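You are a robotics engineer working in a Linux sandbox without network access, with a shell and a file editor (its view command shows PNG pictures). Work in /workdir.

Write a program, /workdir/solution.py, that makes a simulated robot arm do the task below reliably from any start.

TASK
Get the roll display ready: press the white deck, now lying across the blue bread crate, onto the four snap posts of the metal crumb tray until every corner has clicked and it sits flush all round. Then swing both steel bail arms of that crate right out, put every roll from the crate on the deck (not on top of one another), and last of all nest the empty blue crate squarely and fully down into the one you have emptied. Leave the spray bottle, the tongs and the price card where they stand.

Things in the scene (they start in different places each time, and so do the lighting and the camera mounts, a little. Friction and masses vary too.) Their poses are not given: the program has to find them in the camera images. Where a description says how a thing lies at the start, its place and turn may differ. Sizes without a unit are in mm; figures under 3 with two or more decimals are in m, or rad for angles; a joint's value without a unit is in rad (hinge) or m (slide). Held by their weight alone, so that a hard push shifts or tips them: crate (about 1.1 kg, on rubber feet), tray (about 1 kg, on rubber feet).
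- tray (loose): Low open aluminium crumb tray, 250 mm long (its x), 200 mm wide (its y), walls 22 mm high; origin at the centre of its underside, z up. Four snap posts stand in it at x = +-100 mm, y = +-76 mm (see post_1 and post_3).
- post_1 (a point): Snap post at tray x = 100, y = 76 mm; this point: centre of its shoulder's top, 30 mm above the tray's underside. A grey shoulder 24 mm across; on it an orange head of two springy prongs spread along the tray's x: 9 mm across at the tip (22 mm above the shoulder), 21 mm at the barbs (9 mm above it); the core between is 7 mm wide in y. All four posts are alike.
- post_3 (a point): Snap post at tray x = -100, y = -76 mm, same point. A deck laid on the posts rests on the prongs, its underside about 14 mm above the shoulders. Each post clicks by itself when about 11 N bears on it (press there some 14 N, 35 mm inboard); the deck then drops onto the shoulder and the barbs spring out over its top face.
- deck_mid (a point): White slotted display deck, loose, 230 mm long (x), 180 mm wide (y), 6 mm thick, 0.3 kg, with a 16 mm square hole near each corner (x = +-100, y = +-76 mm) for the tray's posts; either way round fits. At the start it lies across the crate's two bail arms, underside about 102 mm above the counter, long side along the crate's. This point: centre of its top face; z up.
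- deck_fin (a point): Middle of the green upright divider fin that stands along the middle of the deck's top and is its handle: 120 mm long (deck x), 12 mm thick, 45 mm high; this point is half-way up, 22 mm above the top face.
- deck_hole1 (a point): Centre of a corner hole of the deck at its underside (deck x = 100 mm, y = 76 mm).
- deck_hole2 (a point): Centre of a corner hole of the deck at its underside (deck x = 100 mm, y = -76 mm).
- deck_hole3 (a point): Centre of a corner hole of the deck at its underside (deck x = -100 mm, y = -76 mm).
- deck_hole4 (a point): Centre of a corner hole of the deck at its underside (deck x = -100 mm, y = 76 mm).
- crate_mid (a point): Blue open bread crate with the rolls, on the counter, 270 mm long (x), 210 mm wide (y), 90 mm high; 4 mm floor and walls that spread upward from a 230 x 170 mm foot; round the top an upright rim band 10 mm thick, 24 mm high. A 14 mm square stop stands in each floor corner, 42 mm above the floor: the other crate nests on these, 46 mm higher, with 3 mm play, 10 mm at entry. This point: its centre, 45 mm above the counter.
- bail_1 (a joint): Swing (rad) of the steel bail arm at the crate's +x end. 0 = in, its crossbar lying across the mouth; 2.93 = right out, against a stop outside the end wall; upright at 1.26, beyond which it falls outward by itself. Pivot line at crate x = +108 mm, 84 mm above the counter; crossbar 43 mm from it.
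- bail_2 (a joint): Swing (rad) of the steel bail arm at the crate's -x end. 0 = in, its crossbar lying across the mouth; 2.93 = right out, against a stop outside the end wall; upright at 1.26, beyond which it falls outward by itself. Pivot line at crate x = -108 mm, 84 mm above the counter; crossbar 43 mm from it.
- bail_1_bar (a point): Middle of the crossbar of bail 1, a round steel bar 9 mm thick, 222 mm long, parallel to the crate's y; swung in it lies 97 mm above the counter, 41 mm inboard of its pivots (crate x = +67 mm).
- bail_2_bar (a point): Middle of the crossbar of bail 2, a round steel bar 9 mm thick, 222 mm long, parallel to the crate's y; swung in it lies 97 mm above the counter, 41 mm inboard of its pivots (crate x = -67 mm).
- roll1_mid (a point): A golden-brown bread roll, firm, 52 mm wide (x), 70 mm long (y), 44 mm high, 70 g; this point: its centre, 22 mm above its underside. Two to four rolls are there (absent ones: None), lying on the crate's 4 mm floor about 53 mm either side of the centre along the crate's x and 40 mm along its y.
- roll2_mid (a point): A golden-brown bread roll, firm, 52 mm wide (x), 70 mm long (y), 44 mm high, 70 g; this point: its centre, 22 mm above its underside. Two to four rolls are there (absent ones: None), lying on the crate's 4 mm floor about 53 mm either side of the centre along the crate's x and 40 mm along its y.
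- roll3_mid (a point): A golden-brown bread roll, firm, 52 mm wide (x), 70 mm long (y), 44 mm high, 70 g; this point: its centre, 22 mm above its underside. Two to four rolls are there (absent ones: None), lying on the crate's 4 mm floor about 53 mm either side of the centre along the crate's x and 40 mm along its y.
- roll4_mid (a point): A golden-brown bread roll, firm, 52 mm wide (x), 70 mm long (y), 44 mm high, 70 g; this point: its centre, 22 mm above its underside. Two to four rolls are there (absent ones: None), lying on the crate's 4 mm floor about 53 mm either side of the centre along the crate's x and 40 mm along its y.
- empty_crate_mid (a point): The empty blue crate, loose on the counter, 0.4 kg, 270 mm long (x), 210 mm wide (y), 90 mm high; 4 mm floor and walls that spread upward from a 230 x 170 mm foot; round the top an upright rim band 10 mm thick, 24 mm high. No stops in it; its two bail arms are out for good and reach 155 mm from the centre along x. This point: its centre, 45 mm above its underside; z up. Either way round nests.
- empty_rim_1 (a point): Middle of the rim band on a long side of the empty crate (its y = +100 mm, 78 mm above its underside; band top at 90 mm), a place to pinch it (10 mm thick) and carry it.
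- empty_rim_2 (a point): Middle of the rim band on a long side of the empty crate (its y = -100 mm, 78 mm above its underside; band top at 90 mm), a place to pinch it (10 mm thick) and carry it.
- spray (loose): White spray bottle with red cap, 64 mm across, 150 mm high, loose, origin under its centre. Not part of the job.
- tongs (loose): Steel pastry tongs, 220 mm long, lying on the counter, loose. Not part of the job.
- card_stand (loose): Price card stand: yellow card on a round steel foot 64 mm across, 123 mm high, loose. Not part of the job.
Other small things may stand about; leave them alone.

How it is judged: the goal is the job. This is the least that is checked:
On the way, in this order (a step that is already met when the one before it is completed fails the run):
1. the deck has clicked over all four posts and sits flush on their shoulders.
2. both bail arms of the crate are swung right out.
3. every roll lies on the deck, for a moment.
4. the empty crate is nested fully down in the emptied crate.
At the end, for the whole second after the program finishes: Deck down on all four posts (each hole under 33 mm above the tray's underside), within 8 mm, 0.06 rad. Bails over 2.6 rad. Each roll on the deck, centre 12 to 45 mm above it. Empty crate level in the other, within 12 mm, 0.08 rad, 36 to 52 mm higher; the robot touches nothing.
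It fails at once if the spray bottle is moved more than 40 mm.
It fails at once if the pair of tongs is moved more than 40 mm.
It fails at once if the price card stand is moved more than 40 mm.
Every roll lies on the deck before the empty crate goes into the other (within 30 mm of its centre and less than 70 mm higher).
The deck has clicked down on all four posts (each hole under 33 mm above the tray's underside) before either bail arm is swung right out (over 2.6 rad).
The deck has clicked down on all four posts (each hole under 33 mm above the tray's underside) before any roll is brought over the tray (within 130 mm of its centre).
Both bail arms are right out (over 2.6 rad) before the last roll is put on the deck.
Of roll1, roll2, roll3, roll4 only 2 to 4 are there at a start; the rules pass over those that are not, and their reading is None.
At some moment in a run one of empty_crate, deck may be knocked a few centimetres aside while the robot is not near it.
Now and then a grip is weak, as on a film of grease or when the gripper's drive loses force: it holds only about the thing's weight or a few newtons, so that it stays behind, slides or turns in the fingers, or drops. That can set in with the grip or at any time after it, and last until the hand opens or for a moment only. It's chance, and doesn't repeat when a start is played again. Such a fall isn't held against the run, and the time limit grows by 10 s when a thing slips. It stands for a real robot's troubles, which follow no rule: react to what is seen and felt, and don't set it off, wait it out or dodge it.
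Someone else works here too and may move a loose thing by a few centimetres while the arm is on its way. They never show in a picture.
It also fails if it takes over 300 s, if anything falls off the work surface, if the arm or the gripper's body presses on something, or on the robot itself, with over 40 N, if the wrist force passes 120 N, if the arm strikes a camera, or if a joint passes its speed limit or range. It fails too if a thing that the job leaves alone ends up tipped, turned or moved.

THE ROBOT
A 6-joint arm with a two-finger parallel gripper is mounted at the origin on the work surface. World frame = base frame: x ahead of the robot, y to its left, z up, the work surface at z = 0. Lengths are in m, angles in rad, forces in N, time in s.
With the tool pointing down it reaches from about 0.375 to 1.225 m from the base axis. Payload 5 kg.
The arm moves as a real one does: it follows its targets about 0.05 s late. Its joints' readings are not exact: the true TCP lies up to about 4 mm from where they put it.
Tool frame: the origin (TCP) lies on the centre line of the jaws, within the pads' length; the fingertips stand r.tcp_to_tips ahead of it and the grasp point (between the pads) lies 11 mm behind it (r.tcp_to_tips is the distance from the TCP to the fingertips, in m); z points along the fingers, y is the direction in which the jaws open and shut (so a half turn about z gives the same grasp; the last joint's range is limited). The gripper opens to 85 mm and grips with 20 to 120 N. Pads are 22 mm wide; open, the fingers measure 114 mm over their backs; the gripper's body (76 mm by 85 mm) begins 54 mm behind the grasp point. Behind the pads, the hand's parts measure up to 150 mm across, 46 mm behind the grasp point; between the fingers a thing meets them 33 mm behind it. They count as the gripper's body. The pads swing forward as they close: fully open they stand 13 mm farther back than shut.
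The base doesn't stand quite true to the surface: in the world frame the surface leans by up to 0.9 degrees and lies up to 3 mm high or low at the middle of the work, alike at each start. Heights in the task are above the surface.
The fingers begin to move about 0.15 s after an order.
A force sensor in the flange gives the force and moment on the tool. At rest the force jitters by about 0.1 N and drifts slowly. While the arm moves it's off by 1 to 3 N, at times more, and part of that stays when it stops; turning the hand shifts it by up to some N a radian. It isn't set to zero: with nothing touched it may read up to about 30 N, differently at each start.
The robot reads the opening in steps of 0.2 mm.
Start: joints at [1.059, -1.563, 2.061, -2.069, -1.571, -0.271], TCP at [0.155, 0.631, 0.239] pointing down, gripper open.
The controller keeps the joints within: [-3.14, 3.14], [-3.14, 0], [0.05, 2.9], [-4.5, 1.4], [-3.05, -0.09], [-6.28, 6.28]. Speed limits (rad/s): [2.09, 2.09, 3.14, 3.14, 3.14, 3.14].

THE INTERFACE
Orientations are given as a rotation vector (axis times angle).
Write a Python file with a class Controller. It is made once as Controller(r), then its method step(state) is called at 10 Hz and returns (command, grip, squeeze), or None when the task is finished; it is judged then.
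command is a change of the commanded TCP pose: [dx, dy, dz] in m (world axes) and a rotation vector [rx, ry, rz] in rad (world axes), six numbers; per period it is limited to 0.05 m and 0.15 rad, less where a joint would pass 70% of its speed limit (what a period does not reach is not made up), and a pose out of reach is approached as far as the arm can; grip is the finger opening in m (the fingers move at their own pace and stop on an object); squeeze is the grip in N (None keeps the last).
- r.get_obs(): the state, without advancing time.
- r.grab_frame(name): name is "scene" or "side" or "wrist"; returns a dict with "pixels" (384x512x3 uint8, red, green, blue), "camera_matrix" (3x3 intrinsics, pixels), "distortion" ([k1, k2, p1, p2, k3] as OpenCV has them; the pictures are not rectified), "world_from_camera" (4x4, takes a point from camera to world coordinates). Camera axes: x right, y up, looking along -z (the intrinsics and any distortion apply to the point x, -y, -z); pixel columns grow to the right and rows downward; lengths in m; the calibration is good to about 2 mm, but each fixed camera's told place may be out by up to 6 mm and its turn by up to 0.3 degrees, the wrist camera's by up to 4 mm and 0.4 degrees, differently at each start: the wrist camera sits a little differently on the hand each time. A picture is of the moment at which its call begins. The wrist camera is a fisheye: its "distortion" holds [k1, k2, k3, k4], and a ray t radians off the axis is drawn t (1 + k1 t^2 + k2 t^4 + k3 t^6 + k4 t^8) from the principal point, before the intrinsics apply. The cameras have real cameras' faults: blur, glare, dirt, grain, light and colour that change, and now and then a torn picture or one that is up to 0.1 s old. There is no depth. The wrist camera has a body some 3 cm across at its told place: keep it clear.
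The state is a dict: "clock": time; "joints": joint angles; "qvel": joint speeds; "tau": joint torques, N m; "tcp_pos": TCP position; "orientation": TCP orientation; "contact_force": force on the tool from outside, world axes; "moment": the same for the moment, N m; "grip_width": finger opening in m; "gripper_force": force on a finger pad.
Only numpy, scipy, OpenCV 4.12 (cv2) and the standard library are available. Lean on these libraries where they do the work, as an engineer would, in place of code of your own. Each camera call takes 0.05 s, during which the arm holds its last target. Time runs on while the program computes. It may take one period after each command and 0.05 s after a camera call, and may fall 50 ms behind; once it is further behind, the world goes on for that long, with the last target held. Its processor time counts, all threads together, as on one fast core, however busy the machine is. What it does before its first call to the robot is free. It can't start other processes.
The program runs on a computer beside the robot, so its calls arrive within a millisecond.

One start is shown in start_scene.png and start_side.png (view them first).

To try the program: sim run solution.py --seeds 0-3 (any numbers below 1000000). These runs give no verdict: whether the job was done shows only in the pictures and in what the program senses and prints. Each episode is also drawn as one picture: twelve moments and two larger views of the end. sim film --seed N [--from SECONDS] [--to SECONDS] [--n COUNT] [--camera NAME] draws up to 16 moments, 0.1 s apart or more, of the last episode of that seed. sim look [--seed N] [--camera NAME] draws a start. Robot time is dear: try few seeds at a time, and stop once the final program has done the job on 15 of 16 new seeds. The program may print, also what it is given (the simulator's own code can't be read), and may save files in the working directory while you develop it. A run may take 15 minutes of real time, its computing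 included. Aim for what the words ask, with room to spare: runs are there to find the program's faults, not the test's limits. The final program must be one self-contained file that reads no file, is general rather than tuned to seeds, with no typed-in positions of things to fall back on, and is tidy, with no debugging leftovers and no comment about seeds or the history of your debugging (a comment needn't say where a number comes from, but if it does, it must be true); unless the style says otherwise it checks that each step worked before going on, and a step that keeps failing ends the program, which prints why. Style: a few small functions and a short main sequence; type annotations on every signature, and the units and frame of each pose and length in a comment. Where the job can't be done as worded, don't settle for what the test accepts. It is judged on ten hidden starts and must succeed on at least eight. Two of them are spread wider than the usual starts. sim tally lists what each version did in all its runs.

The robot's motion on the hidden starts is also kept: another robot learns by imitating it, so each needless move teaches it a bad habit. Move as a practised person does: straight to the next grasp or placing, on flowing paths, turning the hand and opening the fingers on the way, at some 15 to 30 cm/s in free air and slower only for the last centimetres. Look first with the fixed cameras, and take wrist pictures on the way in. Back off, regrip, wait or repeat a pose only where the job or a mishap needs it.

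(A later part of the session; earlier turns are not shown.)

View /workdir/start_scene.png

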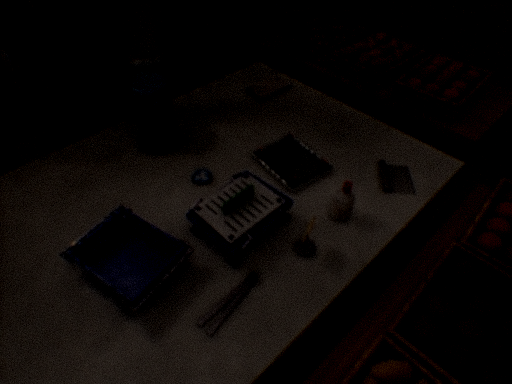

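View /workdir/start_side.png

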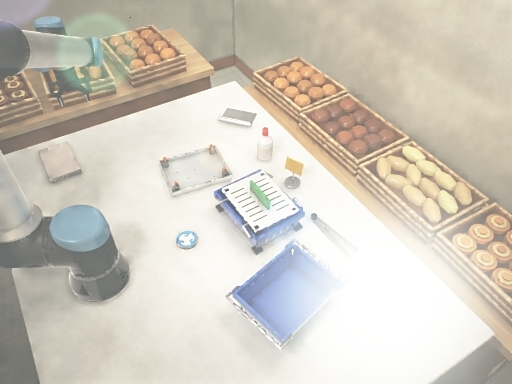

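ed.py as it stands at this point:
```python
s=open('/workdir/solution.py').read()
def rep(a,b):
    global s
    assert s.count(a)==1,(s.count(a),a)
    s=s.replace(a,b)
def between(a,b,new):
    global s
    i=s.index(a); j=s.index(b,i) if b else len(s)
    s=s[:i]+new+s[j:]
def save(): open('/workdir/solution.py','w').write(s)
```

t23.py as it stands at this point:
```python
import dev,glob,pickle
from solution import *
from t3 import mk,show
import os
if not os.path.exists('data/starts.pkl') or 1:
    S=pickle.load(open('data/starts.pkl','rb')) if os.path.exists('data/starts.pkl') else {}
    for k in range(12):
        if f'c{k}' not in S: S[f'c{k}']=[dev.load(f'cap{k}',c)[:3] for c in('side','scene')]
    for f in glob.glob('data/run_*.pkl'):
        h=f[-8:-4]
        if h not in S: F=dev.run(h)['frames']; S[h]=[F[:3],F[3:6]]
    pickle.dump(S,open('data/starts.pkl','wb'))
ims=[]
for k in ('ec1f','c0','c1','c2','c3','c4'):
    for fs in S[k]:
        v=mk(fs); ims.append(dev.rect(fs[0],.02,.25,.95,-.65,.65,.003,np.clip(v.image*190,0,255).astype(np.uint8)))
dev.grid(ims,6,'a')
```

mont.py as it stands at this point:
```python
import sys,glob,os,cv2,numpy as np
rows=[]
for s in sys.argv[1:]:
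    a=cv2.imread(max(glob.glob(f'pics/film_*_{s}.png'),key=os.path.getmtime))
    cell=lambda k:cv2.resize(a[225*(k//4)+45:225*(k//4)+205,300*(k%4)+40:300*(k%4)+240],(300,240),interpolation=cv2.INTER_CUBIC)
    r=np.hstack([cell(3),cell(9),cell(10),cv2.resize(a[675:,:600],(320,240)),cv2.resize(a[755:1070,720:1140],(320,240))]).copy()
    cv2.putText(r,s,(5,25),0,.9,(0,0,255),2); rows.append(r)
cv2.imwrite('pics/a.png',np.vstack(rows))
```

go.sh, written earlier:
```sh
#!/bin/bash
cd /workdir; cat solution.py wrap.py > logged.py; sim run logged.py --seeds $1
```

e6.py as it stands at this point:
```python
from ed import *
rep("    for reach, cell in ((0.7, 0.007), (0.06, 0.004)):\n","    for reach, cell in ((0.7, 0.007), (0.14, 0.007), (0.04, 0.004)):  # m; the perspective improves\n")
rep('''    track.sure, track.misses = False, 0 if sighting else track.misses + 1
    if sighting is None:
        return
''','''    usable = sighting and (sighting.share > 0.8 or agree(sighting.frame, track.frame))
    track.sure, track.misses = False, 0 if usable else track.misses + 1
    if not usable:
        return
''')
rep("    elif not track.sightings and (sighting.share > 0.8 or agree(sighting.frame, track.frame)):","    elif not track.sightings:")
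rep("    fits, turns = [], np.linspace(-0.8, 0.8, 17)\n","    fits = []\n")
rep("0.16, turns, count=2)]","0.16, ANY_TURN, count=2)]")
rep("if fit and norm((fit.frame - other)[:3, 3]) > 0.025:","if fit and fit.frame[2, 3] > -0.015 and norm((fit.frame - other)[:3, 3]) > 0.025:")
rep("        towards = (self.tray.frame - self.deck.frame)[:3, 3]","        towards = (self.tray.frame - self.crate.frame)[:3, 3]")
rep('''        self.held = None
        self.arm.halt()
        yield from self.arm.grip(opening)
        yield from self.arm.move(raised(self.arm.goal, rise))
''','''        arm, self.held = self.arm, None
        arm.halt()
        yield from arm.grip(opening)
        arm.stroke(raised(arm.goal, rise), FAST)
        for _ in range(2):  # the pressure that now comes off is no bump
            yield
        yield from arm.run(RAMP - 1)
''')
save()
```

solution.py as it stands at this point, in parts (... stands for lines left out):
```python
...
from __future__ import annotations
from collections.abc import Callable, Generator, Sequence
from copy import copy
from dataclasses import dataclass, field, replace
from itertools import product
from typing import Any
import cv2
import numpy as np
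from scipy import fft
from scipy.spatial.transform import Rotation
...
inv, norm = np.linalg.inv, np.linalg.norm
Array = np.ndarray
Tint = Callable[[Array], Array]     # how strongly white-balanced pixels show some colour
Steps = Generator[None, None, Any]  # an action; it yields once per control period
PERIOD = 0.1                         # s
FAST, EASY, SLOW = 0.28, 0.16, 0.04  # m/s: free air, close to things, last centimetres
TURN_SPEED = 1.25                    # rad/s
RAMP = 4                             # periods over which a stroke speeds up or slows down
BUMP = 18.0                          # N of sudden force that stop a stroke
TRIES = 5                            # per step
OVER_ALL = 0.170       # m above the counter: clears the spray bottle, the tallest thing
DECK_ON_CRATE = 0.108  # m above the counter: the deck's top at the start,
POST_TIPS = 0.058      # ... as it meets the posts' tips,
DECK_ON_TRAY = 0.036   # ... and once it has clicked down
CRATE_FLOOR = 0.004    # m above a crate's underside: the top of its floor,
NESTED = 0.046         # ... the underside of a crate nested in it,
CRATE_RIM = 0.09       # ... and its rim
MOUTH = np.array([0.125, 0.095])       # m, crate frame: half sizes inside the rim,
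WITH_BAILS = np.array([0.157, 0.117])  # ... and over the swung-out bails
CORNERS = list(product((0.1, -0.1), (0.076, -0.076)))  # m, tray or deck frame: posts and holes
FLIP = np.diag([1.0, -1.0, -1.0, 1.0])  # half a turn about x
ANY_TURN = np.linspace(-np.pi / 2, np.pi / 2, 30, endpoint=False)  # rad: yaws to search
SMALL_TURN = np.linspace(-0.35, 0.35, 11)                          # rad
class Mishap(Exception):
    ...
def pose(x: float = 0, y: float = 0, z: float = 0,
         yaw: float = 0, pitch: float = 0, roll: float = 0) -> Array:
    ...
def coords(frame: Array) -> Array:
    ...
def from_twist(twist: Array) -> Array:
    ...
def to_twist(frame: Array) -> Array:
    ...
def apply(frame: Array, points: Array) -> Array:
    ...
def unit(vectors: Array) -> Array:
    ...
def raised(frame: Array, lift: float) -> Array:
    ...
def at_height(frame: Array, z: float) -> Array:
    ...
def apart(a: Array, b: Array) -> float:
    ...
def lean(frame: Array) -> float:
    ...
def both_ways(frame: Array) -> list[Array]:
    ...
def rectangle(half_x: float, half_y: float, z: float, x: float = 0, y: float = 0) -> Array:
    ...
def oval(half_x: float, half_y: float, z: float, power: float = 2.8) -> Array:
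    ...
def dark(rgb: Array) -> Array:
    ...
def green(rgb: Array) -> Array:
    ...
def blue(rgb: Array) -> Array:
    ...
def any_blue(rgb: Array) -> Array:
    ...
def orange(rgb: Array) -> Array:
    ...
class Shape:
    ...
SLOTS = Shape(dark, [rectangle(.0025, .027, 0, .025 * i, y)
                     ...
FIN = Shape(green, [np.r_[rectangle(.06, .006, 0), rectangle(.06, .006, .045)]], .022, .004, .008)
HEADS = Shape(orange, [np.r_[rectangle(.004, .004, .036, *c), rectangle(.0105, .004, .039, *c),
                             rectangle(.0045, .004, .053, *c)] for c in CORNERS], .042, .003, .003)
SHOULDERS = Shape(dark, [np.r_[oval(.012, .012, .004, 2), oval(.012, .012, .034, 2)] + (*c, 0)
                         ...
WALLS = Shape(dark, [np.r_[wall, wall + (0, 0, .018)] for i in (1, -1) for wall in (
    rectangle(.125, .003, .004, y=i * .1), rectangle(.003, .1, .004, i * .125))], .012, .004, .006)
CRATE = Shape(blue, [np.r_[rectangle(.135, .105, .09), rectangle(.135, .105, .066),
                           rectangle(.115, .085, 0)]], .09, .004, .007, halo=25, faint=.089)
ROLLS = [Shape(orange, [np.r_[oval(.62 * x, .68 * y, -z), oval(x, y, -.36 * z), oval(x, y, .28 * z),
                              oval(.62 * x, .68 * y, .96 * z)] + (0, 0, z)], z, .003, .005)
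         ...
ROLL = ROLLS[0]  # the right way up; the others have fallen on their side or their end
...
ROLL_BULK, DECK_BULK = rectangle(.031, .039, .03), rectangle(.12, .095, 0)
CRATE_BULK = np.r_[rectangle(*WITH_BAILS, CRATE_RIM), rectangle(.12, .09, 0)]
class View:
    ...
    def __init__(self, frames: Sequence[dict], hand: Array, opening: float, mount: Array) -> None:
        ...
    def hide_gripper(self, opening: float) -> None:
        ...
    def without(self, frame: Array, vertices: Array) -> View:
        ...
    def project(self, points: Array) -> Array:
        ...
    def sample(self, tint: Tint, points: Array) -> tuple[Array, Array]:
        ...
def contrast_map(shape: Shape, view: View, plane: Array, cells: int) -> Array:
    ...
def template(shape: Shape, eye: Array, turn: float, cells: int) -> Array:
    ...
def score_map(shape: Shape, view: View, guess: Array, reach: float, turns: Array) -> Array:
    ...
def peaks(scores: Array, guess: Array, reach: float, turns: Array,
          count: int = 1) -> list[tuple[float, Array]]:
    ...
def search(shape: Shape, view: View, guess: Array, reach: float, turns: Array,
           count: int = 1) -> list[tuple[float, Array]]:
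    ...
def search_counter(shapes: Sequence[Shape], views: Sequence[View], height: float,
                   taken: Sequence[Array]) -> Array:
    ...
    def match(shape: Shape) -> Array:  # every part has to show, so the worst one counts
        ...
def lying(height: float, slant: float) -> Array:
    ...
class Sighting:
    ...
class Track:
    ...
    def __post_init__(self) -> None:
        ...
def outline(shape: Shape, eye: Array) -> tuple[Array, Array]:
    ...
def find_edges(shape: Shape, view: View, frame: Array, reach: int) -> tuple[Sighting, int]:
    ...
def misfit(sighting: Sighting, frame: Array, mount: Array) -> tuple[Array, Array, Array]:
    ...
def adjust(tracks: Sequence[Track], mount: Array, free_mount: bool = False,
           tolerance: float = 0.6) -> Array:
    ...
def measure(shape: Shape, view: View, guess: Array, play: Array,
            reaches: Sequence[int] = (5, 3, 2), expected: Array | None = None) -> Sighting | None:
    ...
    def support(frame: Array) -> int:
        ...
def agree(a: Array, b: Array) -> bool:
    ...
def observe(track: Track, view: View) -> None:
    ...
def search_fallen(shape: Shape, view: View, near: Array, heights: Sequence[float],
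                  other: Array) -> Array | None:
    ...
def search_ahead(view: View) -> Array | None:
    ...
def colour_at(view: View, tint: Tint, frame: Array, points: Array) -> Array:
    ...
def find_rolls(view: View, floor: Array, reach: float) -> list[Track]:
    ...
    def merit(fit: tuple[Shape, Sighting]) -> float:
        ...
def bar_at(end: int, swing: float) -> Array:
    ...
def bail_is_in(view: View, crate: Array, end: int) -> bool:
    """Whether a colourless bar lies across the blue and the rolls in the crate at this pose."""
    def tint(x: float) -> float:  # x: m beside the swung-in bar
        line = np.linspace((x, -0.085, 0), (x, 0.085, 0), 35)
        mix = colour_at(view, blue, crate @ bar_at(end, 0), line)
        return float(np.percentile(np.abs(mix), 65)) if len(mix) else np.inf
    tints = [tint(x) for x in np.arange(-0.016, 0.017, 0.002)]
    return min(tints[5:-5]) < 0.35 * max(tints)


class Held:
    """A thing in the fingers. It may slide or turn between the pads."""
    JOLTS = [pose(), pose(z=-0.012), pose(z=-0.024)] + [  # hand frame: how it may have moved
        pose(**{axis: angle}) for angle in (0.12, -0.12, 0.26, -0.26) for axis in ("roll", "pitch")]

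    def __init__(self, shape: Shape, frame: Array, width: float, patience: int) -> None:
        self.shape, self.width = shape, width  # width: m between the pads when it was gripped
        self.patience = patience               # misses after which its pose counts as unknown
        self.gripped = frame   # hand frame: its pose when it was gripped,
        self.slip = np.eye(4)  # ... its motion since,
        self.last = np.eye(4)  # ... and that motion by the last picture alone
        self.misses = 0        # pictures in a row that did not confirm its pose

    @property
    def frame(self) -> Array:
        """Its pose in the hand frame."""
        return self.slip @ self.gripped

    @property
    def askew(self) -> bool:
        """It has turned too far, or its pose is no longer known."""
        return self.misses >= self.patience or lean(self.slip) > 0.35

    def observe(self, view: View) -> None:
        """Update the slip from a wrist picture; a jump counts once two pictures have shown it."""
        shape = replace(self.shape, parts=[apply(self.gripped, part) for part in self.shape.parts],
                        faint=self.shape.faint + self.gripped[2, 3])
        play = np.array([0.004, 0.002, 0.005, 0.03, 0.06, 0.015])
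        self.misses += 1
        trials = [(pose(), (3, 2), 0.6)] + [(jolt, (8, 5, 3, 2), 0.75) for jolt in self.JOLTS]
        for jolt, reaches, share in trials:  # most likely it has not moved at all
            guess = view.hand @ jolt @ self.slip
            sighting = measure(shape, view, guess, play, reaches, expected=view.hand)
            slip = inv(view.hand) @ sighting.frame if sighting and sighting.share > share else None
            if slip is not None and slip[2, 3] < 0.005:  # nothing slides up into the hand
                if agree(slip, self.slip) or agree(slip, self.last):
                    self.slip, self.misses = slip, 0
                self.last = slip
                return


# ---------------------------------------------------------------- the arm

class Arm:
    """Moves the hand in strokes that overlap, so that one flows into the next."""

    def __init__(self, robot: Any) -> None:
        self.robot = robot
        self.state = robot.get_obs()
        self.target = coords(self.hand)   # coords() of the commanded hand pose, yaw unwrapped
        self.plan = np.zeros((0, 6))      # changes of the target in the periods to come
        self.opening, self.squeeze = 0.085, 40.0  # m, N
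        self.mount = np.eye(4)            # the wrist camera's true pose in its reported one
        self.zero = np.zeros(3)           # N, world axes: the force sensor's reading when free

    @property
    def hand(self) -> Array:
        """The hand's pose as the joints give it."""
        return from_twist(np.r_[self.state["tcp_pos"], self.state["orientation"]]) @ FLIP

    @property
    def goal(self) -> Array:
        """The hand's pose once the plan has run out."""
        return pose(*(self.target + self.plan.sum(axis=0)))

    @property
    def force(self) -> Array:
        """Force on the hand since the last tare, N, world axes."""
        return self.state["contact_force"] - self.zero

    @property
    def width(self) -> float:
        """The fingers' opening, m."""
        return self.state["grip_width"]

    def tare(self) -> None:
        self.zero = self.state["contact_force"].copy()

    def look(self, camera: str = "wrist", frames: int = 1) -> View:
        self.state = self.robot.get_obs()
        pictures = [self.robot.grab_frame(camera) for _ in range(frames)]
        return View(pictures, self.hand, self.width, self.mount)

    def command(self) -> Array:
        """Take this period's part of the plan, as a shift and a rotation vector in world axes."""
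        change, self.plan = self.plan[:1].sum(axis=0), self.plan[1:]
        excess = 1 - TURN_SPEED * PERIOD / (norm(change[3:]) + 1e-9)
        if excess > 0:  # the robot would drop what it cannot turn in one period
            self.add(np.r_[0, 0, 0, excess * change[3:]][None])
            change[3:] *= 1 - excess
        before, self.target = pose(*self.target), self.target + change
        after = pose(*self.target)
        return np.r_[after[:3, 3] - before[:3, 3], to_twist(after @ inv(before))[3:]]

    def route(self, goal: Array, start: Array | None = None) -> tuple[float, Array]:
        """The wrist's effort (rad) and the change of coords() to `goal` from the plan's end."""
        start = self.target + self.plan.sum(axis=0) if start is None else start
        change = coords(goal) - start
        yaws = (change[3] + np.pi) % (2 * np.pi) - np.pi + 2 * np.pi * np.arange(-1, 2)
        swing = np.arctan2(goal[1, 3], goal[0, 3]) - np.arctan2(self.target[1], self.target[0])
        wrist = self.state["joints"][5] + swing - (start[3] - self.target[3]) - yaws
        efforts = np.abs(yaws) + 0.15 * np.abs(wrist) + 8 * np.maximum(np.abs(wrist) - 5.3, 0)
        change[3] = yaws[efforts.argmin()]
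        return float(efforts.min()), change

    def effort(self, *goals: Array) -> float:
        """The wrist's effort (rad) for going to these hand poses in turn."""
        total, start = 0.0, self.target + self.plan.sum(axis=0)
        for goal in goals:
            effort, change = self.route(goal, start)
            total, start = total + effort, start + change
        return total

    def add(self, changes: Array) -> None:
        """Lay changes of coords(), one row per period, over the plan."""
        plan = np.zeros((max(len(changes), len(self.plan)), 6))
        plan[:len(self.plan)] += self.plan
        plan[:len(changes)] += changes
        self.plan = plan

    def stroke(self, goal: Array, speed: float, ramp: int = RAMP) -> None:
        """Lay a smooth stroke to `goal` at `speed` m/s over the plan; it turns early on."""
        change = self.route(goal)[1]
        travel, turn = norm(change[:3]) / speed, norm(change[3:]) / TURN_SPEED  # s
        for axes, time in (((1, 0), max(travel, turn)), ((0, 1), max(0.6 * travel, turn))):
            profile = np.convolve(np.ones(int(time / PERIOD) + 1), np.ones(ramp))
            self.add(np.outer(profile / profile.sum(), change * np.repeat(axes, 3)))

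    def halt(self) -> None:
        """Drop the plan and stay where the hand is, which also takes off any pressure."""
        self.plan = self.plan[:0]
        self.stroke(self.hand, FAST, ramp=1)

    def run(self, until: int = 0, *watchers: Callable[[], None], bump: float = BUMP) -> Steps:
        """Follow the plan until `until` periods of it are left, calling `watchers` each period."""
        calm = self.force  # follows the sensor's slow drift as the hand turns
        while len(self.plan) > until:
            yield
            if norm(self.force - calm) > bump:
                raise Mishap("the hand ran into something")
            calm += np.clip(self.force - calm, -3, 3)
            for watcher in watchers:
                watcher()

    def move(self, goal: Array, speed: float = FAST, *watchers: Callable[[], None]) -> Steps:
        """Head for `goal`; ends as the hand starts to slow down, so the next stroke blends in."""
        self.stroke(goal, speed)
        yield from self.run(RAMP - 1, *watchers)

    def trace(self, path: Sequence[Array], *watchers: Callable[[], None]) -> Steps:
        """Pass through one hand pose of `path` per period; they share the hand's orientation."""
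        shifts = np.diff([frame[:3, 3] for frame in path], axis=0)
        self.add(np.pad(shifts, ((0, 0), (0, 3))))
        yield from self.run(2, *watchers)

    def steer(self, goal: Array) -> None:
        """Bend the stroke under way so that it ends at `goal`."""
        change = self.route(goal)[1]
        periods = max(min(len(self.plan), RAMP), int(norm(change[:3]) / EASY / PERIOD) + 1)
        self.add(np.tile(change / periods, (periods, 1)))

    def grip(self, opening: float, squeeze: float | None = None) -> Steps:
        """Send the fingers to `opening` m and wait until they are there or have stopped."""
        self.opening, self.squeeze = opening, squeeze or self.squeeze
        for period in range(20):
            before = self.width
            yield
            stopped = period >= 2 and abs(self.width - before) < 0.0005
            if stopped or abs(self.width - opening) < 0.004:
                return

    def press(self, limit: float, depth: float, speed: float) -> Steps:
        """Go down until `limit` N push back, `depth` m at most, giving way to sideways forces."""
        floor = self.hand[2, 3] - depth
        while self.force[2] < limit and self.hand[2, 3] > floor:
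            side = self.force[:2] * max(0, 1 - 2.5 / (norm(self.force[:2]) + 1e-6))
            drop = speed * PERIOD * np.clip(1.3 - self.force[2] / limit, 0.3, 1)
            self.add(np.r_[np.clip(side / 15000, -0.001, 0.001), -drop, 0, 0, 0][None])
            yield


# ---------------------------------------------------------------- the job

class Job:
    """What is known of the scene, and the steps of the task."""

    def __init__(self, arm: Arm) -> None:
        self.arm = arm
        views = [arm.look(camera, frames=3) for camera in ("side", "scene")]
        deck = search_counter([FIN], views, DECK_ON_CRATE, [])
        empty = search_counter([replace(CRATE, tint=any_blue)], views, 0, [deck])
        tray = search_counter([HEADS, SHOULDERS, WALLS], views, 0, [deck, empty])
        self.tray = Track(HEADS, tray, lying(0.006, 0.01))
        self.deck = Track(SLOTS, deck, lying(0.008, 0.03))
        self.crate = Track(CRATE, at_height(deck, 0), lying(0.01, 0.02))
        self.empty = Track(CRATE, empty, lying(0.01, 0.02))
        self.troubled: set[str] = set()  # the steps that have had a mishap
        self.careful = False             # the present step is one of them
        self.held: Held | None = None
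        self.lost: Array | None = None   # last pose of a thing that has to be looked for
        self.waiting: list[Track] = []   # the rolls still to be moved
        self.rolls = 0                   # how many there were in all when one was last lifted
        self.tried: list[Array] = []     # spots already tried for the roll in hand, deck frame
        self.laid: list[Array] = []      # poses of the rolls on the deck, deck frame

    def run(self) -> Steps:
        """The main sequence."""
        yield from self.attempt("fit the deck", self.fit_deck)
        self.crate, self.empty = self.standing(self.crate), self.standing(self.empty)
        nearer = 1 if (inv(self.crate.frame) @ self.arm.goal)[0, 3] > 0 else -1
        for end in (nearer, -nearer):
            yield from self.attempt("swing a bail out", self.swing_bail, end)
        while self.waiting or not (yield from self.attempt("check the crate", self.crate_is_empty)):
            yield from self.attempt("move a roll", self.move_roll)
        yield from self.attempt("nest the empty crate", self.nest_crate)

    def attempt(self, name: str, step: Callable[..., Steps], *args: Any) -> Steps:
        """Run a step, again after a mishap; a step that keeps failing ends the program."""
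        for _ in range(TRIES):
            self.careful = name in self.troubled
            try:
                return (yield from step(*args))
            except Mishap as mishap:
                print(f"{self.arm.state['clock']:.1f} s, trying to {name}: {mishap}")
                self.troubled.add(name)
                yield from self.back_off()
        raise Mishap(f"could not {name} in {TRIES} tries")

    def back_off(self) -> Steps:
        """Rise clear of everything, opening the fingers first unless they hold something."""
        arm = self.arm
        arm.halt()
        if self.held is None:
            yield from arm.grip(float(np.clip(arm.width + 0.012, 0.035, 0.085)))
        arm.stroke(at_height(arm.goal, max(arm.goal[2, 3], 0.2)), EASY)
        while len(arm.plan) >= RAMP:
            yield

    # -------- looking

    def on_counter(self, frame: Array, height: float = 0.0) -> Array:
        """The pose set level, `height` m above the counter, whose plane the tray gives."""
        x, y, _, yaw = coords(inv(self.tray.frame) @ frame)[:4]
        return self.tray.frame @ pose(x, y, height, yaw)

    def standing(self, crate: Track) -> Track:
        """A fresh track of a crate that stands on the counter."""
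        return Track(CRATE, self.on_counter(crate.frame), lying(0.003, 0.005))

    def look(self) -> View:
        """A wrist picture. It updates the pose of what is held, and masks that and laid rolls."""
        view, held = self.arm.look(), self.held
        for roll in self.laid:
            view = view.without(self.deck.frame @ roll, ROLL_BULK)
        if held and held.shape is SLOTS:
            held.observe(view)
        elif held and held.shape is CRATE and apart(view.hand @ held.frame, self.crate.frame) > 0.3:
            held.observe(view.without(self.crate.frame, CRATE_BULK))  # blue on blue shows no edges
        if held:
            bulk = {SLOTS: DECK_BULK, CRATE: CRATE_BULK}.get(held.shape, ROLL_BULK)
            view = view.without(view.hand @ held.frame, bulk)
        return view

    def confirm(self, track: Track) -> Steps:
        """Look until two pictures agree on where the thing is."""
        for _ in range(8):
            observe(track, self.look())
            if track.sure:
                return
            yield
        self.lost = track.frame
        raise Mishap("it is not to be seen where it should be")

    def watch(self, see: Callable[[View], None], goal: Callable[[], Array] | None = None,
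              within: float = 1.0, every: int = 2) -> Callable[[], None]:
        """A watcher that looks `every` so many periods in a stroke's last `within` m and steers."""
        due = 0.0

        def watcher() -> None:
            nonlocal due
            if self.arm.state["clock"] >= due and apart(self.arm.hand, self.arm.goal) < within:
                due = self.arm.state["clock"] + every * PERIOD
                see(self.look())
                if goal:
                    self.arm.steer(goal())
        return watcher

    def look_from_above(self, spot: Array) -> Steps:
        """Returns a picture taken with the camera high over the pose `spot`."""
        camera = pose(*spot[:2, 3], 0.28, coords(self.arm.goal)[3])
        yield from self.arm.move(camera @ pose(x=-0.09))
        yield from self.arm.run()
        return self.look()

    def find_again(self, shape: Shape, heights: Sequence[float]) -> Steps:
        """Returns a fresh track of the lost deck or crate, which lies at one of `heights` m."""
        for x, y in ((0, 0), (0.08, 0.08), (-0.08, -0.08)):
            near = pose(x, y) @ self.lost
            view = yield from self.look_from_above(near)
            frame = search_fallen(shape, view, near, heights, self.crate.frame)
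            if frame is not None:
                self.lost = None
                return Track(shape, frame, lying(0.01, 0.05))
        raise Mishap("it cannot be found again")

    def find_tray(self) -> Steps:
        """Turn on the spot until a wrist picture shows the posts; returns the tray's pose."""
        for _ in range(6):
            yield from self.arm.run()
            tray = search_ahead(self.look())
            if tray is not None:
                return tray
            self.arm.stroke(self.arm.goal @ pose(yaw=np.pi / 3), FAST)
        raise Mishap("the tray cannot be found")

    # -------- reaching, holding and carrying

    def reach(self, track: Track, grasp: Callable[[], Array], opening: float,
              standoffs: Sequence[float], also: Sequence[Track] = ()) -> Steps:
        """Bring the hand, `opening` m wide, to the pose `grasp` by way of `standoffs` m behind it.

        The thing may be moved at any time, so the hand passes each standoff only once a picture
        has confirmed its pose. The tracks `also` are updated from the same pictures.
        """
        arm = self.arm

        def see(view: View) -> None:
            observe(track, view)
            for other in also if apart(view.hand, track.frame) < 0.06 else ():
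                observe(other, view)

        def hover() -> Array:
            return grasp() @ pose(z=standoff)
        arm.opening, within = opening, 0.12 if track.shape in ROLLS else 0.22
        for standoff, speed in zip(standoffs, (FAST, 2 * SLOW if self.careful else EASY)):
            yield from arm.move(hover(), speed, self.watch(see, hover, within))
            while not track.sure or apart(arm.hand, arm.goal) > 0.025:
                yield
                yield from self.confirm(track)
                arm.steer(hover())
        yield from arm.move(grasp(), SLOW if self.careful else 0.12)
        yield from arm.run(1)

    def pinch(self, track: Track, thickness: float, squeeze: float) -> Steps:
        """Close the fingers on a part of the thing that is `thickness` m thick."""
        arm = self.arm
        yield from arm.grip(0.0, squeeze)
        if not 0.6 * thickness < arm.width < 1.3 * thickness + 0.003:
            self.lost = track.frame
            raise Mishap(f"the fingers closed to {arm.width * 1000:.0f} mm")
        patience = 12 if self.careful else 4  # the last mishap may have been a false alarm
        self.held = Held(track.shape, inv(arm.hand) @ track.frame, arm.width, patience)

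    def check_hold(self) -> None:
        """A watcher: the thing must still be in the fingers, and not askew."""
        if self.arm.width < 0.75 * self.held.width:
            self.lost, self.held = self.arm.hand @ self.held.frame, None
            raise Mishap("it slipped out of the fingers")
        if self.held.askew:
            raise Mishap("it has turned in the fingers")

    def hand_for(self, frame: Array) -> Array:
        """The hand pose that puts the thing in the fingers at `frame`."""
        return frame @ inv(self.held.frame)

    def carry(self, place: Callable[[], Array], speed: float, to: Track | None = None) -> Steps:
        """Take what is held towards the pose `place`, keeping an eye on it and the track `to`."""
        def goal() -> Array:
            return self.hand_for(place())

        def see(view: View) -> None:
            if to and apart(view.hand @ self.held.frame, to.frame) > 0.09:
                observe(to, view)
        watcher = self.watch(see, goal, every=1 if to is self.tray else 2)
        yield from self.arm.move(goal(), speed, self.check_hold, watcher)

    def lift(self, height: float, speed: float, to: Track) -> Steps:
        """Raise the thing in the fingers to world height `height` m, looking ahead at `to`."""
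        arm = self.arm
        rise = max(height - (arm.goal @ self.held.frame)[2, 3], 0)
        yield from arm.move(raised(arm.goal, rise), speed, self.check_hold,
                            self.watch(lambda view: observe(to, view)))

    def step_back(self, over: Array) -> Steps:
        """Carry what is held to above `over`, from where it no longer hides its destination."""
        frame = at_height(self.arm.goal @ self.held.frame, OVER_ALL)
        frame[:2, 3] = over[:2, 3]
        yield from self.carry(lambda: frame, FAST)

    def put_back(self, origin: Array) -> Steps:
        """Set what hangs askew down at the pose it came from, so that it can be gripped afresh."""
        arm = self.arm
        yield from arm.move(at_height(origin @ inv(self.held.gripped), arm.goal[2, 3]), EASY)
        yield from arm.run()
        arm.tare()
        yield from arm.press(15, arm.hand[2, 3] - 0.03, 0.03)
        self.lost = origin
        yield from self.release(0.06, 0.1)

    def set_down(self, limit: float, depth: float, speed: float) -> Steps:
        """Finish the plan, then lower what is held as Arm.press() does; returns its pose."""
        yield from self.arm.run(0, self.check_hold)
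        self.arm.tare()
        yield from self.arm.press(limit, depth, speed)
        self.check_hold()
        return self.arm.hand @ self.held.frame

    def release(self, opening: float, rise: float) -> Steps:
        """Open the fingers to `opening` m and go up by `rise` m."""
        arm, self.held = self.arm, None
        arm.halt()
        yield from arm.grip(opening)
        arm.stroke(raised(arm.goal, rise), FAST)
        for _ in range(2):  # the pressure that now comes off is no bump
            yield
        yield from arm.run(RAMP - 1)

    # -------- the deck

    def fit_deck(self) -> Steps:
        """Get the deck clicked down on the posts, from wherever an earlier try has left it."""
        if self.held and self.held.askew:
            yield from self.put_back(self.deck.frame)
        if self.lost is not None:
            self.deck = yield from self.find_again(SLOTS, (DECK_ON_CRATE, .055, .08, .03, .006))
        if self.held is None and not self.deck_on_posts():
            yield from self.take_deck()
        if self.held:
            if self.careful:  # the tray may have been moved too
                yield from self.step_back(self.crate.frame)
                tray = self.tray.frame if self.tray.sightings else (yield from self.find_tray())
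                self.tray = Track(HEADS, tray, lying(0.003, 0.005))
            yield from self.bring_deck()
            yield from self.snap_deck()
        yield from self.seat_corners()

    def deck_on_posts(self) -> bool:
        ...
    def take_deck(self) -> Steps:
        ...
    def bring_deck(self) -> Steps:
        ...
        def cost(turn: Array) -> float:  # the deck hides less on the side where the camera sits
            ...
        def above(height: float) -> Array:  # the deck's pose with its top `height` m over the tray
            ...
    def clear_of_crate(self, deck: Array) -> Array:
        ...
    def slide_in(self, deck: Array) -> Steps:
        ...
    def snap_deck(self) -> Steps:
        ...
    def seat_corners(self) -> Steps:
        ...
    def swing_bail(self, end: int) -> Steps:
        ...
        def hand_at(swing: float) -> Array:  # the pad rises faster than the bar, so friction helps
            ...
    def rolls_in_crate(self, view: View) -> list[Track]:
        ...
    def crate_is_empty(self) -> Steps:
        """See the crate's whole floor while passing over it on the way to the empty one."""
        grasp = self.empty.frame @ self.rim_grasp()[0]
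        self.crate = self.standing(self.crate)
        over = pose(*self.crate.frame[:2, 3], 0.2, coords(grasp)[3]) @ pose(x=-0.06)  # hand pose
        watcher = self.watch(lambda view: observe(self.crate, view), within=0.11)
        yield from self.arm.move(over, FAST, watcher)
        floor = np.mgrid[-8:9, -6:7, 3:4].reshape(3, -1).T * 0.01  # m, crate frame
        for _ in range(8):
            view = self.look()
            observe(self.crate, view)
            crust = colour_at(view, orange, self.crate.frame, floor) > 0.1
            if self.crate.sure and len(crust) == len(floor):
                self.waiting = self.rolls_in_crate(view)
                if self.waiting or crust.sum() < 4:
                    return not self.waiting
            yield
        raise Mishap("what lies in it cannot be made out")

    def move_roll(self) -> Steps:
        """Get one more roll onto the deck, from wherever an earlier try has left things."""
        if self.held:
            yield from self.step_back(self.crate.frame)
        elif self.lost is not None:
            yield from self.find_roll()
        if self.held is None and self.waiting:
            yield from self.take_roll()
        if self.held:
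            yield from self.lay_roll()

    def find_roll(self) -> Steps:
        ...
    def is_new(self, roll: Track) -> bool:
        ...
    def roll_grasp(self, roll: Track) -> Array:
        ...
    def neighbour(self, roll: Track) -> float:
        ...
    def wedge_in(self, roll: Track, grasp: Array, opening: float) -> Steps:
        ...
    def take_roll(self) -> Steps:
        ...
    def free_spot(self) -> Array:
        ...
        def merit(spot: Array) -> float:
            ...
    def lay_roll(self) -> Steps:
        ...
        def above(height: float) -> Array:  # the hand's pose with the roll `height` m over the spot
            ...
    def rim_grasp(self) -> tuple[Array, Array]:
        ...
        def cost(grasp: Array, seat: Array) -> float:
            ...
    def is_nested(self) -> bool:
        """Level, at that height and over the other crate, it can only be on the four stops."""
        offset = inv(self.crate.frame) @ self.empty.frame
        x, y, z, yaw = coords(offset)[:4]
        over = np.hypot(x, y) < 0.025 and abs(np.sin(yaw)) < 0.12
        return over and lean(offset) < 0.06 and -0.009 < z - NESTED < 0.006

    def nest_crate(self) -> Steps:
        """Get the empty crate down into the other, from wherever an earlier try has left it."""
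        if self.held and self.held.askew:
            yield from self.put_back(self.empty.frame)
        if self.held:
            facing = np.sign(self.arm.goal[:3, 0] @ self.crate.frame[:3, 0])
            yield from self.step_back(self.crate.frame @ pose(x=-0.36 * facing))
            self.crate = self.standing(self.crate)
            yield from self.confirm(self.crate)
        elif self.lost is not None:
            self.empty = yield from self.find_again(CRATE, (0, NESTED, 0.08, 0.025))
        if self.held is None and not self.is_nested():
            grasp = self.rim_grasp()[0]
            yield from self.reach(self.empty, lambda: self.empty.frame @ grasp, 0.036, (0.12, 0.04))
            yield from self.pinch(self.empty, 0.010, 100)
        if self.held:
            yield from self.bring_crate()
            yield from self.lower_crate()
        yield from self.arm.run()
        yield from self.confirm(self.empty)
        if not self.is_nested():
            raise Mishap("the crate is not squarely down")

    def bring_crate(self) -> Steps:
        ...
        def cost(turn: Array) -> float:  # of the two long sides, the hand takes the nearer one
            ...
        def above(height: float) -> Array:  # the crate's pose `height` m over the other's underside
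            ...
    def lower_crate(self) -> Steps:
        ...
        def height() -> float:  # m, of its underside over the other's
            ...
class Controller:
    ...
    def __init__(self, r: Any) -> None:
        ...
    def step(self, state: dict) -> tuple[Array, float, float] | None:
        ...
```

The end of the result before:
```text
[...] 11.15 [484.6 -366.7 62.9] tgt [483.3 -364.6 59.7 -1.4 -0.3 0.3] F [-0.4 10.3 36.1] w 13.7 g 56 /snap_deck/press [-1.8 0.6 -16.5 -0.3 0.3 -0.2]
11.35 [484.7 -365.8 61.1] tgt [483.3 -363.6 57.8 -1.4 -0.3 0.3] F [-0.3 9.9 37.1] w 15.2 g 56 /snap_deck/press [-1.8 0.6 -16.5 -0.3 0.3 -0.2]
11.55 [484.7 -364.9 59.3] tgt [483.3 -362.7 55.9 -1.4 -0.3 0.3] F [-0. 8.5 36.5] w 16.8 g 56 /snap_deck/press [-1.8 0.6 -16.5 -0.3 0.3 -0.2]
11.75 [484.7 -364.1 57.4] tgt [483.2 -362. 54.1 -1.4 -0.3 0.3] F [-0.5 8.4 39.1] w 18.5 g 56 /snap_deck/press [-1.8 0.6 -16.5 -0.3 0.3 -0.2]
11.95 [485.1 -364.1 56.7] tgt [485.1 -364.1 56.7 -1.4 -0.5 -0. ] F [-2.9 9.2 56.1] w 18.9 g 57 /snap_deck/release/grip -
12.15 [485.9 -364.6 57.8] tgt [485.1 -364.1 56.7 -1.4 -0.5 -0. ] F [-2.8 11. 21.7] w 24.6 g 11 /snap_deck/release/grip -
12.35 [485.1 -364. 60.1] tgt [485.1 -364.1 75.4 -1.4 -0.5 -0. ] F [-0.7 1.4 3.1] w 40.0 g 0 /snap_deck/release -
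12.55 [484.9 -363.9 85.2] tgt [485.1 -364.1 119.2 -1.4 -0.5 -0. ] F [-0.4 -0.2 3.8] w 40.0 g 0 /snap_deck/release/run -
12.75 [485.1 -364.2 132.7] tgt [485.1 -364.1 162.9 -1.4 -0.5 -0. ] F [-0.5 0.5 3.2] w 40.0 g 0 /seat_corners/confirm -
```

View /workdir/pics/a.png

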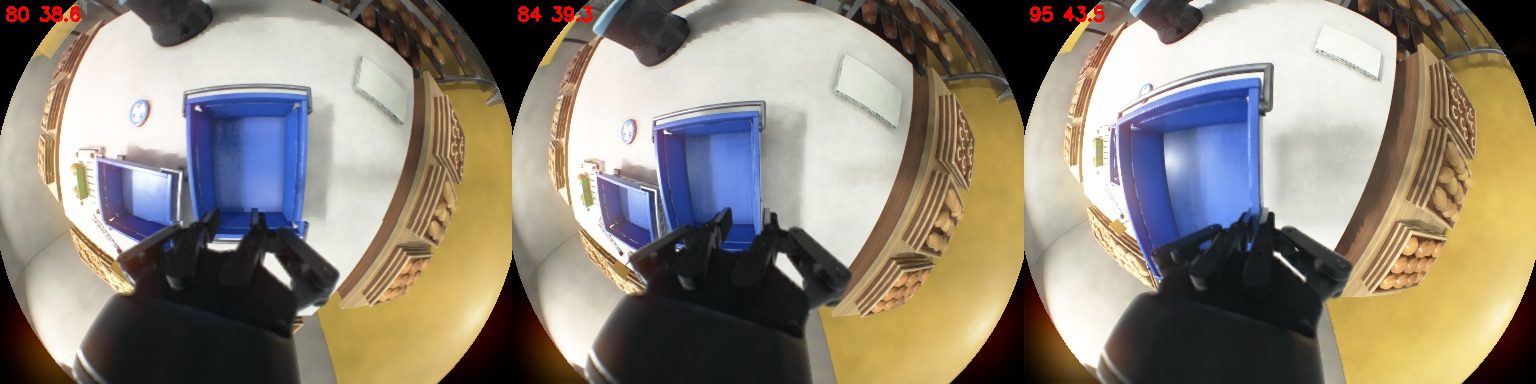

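```bash
cd /workdir && cat > e11.py <<'E'
from ed import *
between('''        calm = self.force  # follows''','''            for watcher in watchers''','''        calm = np.array([self.free, self.state["contact_force"]])  # a contact ending is no bump
        while len(self.plan) > until:
            yield
            change = self.state["contact_force"] - calm
            if norm(change, axis=1).min() > bump:
                raise Mishap("the hand ran into something")
            calm += np.clip(change, -3, 3)  # follows the sensor's drift as the hand turns
            self.free = calm[0]
''')
rep('''        self.zero = np.zeros(3)           # N, world axes: the force sensor's reading when free
''','''        self.free = self.state["contact_force"]  # N, world axes: the reading in the last stroke,
        self.zero = self.free                    # ... and at the last tare
''')
between('''        arm, self.held = self.arm, None''','''    # -------- the deck''','''        self.held = None
        self.arm.halt()
        yield from self.arm.grip(opening)
        yield from self.arm.move(raised(self.arm.goal, rise))

''')
between('''        if self.held:
            facing =''','''            self.crate = self.standing(self.crate)
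            yield from self.confirm(self.crate)
        elif''','''        if self.held and apart(self.arm.goal @ self.held.frame, self.crate.frame) < 0.1:
            yield from self.step_back(self.arm.goal @ pose(x=-0.36) @ self.held.frame)
''')
rep('''        elif self.lost is not None:
            self.empty = yield''','''        if self.held is None and self.lost is not None:
            self.empty = yield''')
save()
E
python3 e11.py; awk 'length>100{print FNR": "$0}' solution.py; grep -n "def nest_crate" -A24 solution.py; python3 t23.py; rm data/run_*; ./go.sh 323,328-334 | grep -v "drawn\|mount"; python3 mont.py 323 328 329 330 331 332 333 334
```

View /workdir/pics/a.png

```text
1296:    def nest_crate(self) -> Steps:
1297-        """Get the empty crate down into the other, from wherever an earlier try has left it."""
1298-        if self.held and self.held.askew:
1299-            yield from self.put_back(self.empty.frame)
1300-        if self.held and apart(self.arm.goal @ self.held.frame, self.crate.frame) < 0.1:
1301-            yield from self.step_back(self.arm.goal @ pose(x=-0.36) @ self.held.frame)
1302-            self.crate = self.standing(self.crate)
1303-            yield from self.confirm(self.crate)
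1304-        if self.held is None and self.lost is not None:
1305-            self.empty = yield from self.find_again(CRATE, (0, NESTED, 0.08, 0.025))
1306-        if self.held is None and not self.is_nested():
1307-            grasp = self.rim_grasp()[0]
1308-            yield from self.reach(self.empty, lambda: self.empty.frame @ grasp, 0.036, (0.12, 0.04))
1309-            yield from self.pinch(self.empty, 0.010, 100)
1310-        if self.held:
1311-            yield from self.bring_crate()
1312-            yield from self.lower_crate()
1313-        yield from self.arm.run()
1314-        yield from self.confirm(self.empty)
1315-        if not self.is_nested():
1316-            raise Mishap("the crate is not squarely down")
1317-
1318-    def bring_crate(self) -> Steps:
1319-        """Carry the crate to just above the other's rim."""
1320-        def cost(turn: Array) -> float:  # of the two long sides, the hand takes the nearer one
seed 323: ran (61.06 s, 1.16 s of it while the program computed)
  peaks (forces smoothed over 0.04 s; joint_speed as a share of its limit): {'wrist_N': 53.42, 'joint_speed': 0.6}; upsets: ['deck knocked at 44.7 s']
  printed:
    log 8639
    41.1 s, trying to nest the empty crate: it slipped out of the fingers
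    47.6 s, trying to nest the empty crate: it slipped out of the fingers
seed 328: ran (77.61 s, 1.56 s of it while the program computed)
  peaks (forces smoothed over 0.04 s; joint_speed as a share of its limit): {'wrist_N': 55.47, 'joint_speed': 0.55}; upsets: ['tray was moved 34 mm at 3.1 s']
  printed:
    log 5cf7
    52.8 s, trying to move a roll: it slipped out of the fingers
seed 329: ran (49.94 s, 1.79 s of it while the program computed)
  peaks (forces smoothed over 0.04 s; joint_speed as a share of its limit): {'wrist_N': 57.01, 'joint_speed': 0.55}; upsets: ['deck knocked at 29.3 s']
  printed:
    log 592b
seed 330: ran (65.21 s, 1.31 s of it while the program computed)
  peaks (forces smoothed over 0.04 s; joint_speed as a share of its limit): {'wrist_N': 53.63, 'joint_speed': 0.55}; upsets: ['deck knocked at 37.7 s']
  printed:
    log b183
seed 331: ran (68.95 s, 0.7 s of it while the program computed)
  peaks (forces smoothed over 0.04 s; joint_speed as a share of its limit): {'wrist_N': 54.63, 'joint_speed': 0.54}; upsets: ['tray was moved 25 mm at 8.7 s', 'deck knocked at 34.2 s']
  printed:
    log 52b8
    10.7 s, trying to fit the deck: the deck sits on the posts' tips
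    55.3 s, trying to nest the empty crate: it slipped out of the fingers
seed 332: ran (71.57 s, 0.77 s of it while the program computed)
  peaks (forces smoothed over 0.04 s; joint_speed as a share of its limit): {'wrist_N': 53.04, 'joint_speed': 0.54}; upsets: ['tray was moved 22 mm at 9.5 s']
  printed:
    log 57dd
    11.2 s, trying to fit the deck: the deck sits on the posts' tips
    48.2 s, trying to move a roll: it slipped out of the fingers
seed 333: ran (50.33 s, 0.42 s of it while the program computed)
  peaks (forces smoothed over 0.04 s; joint_speed as a share of its limit): {'wrist_N': 55.57, 'joint_speed': 0.57}; upsets: ['deck knocked at 28.9 s']
  printed:
    log d08a
seed 334: ran (56.59 s, 1.44 s of it while the program computed)
  peaks (forces smoothed over 0.04 s; joint_speed as a share of its limit): {'wrist_N': 62.36, 'joint_speed': 0.54}; upsets: ['tray was moved 20 mm at 2.8 s', 'empty_crate knocked at 39.8 s']
  printed:
    log 26a4
8 run
```

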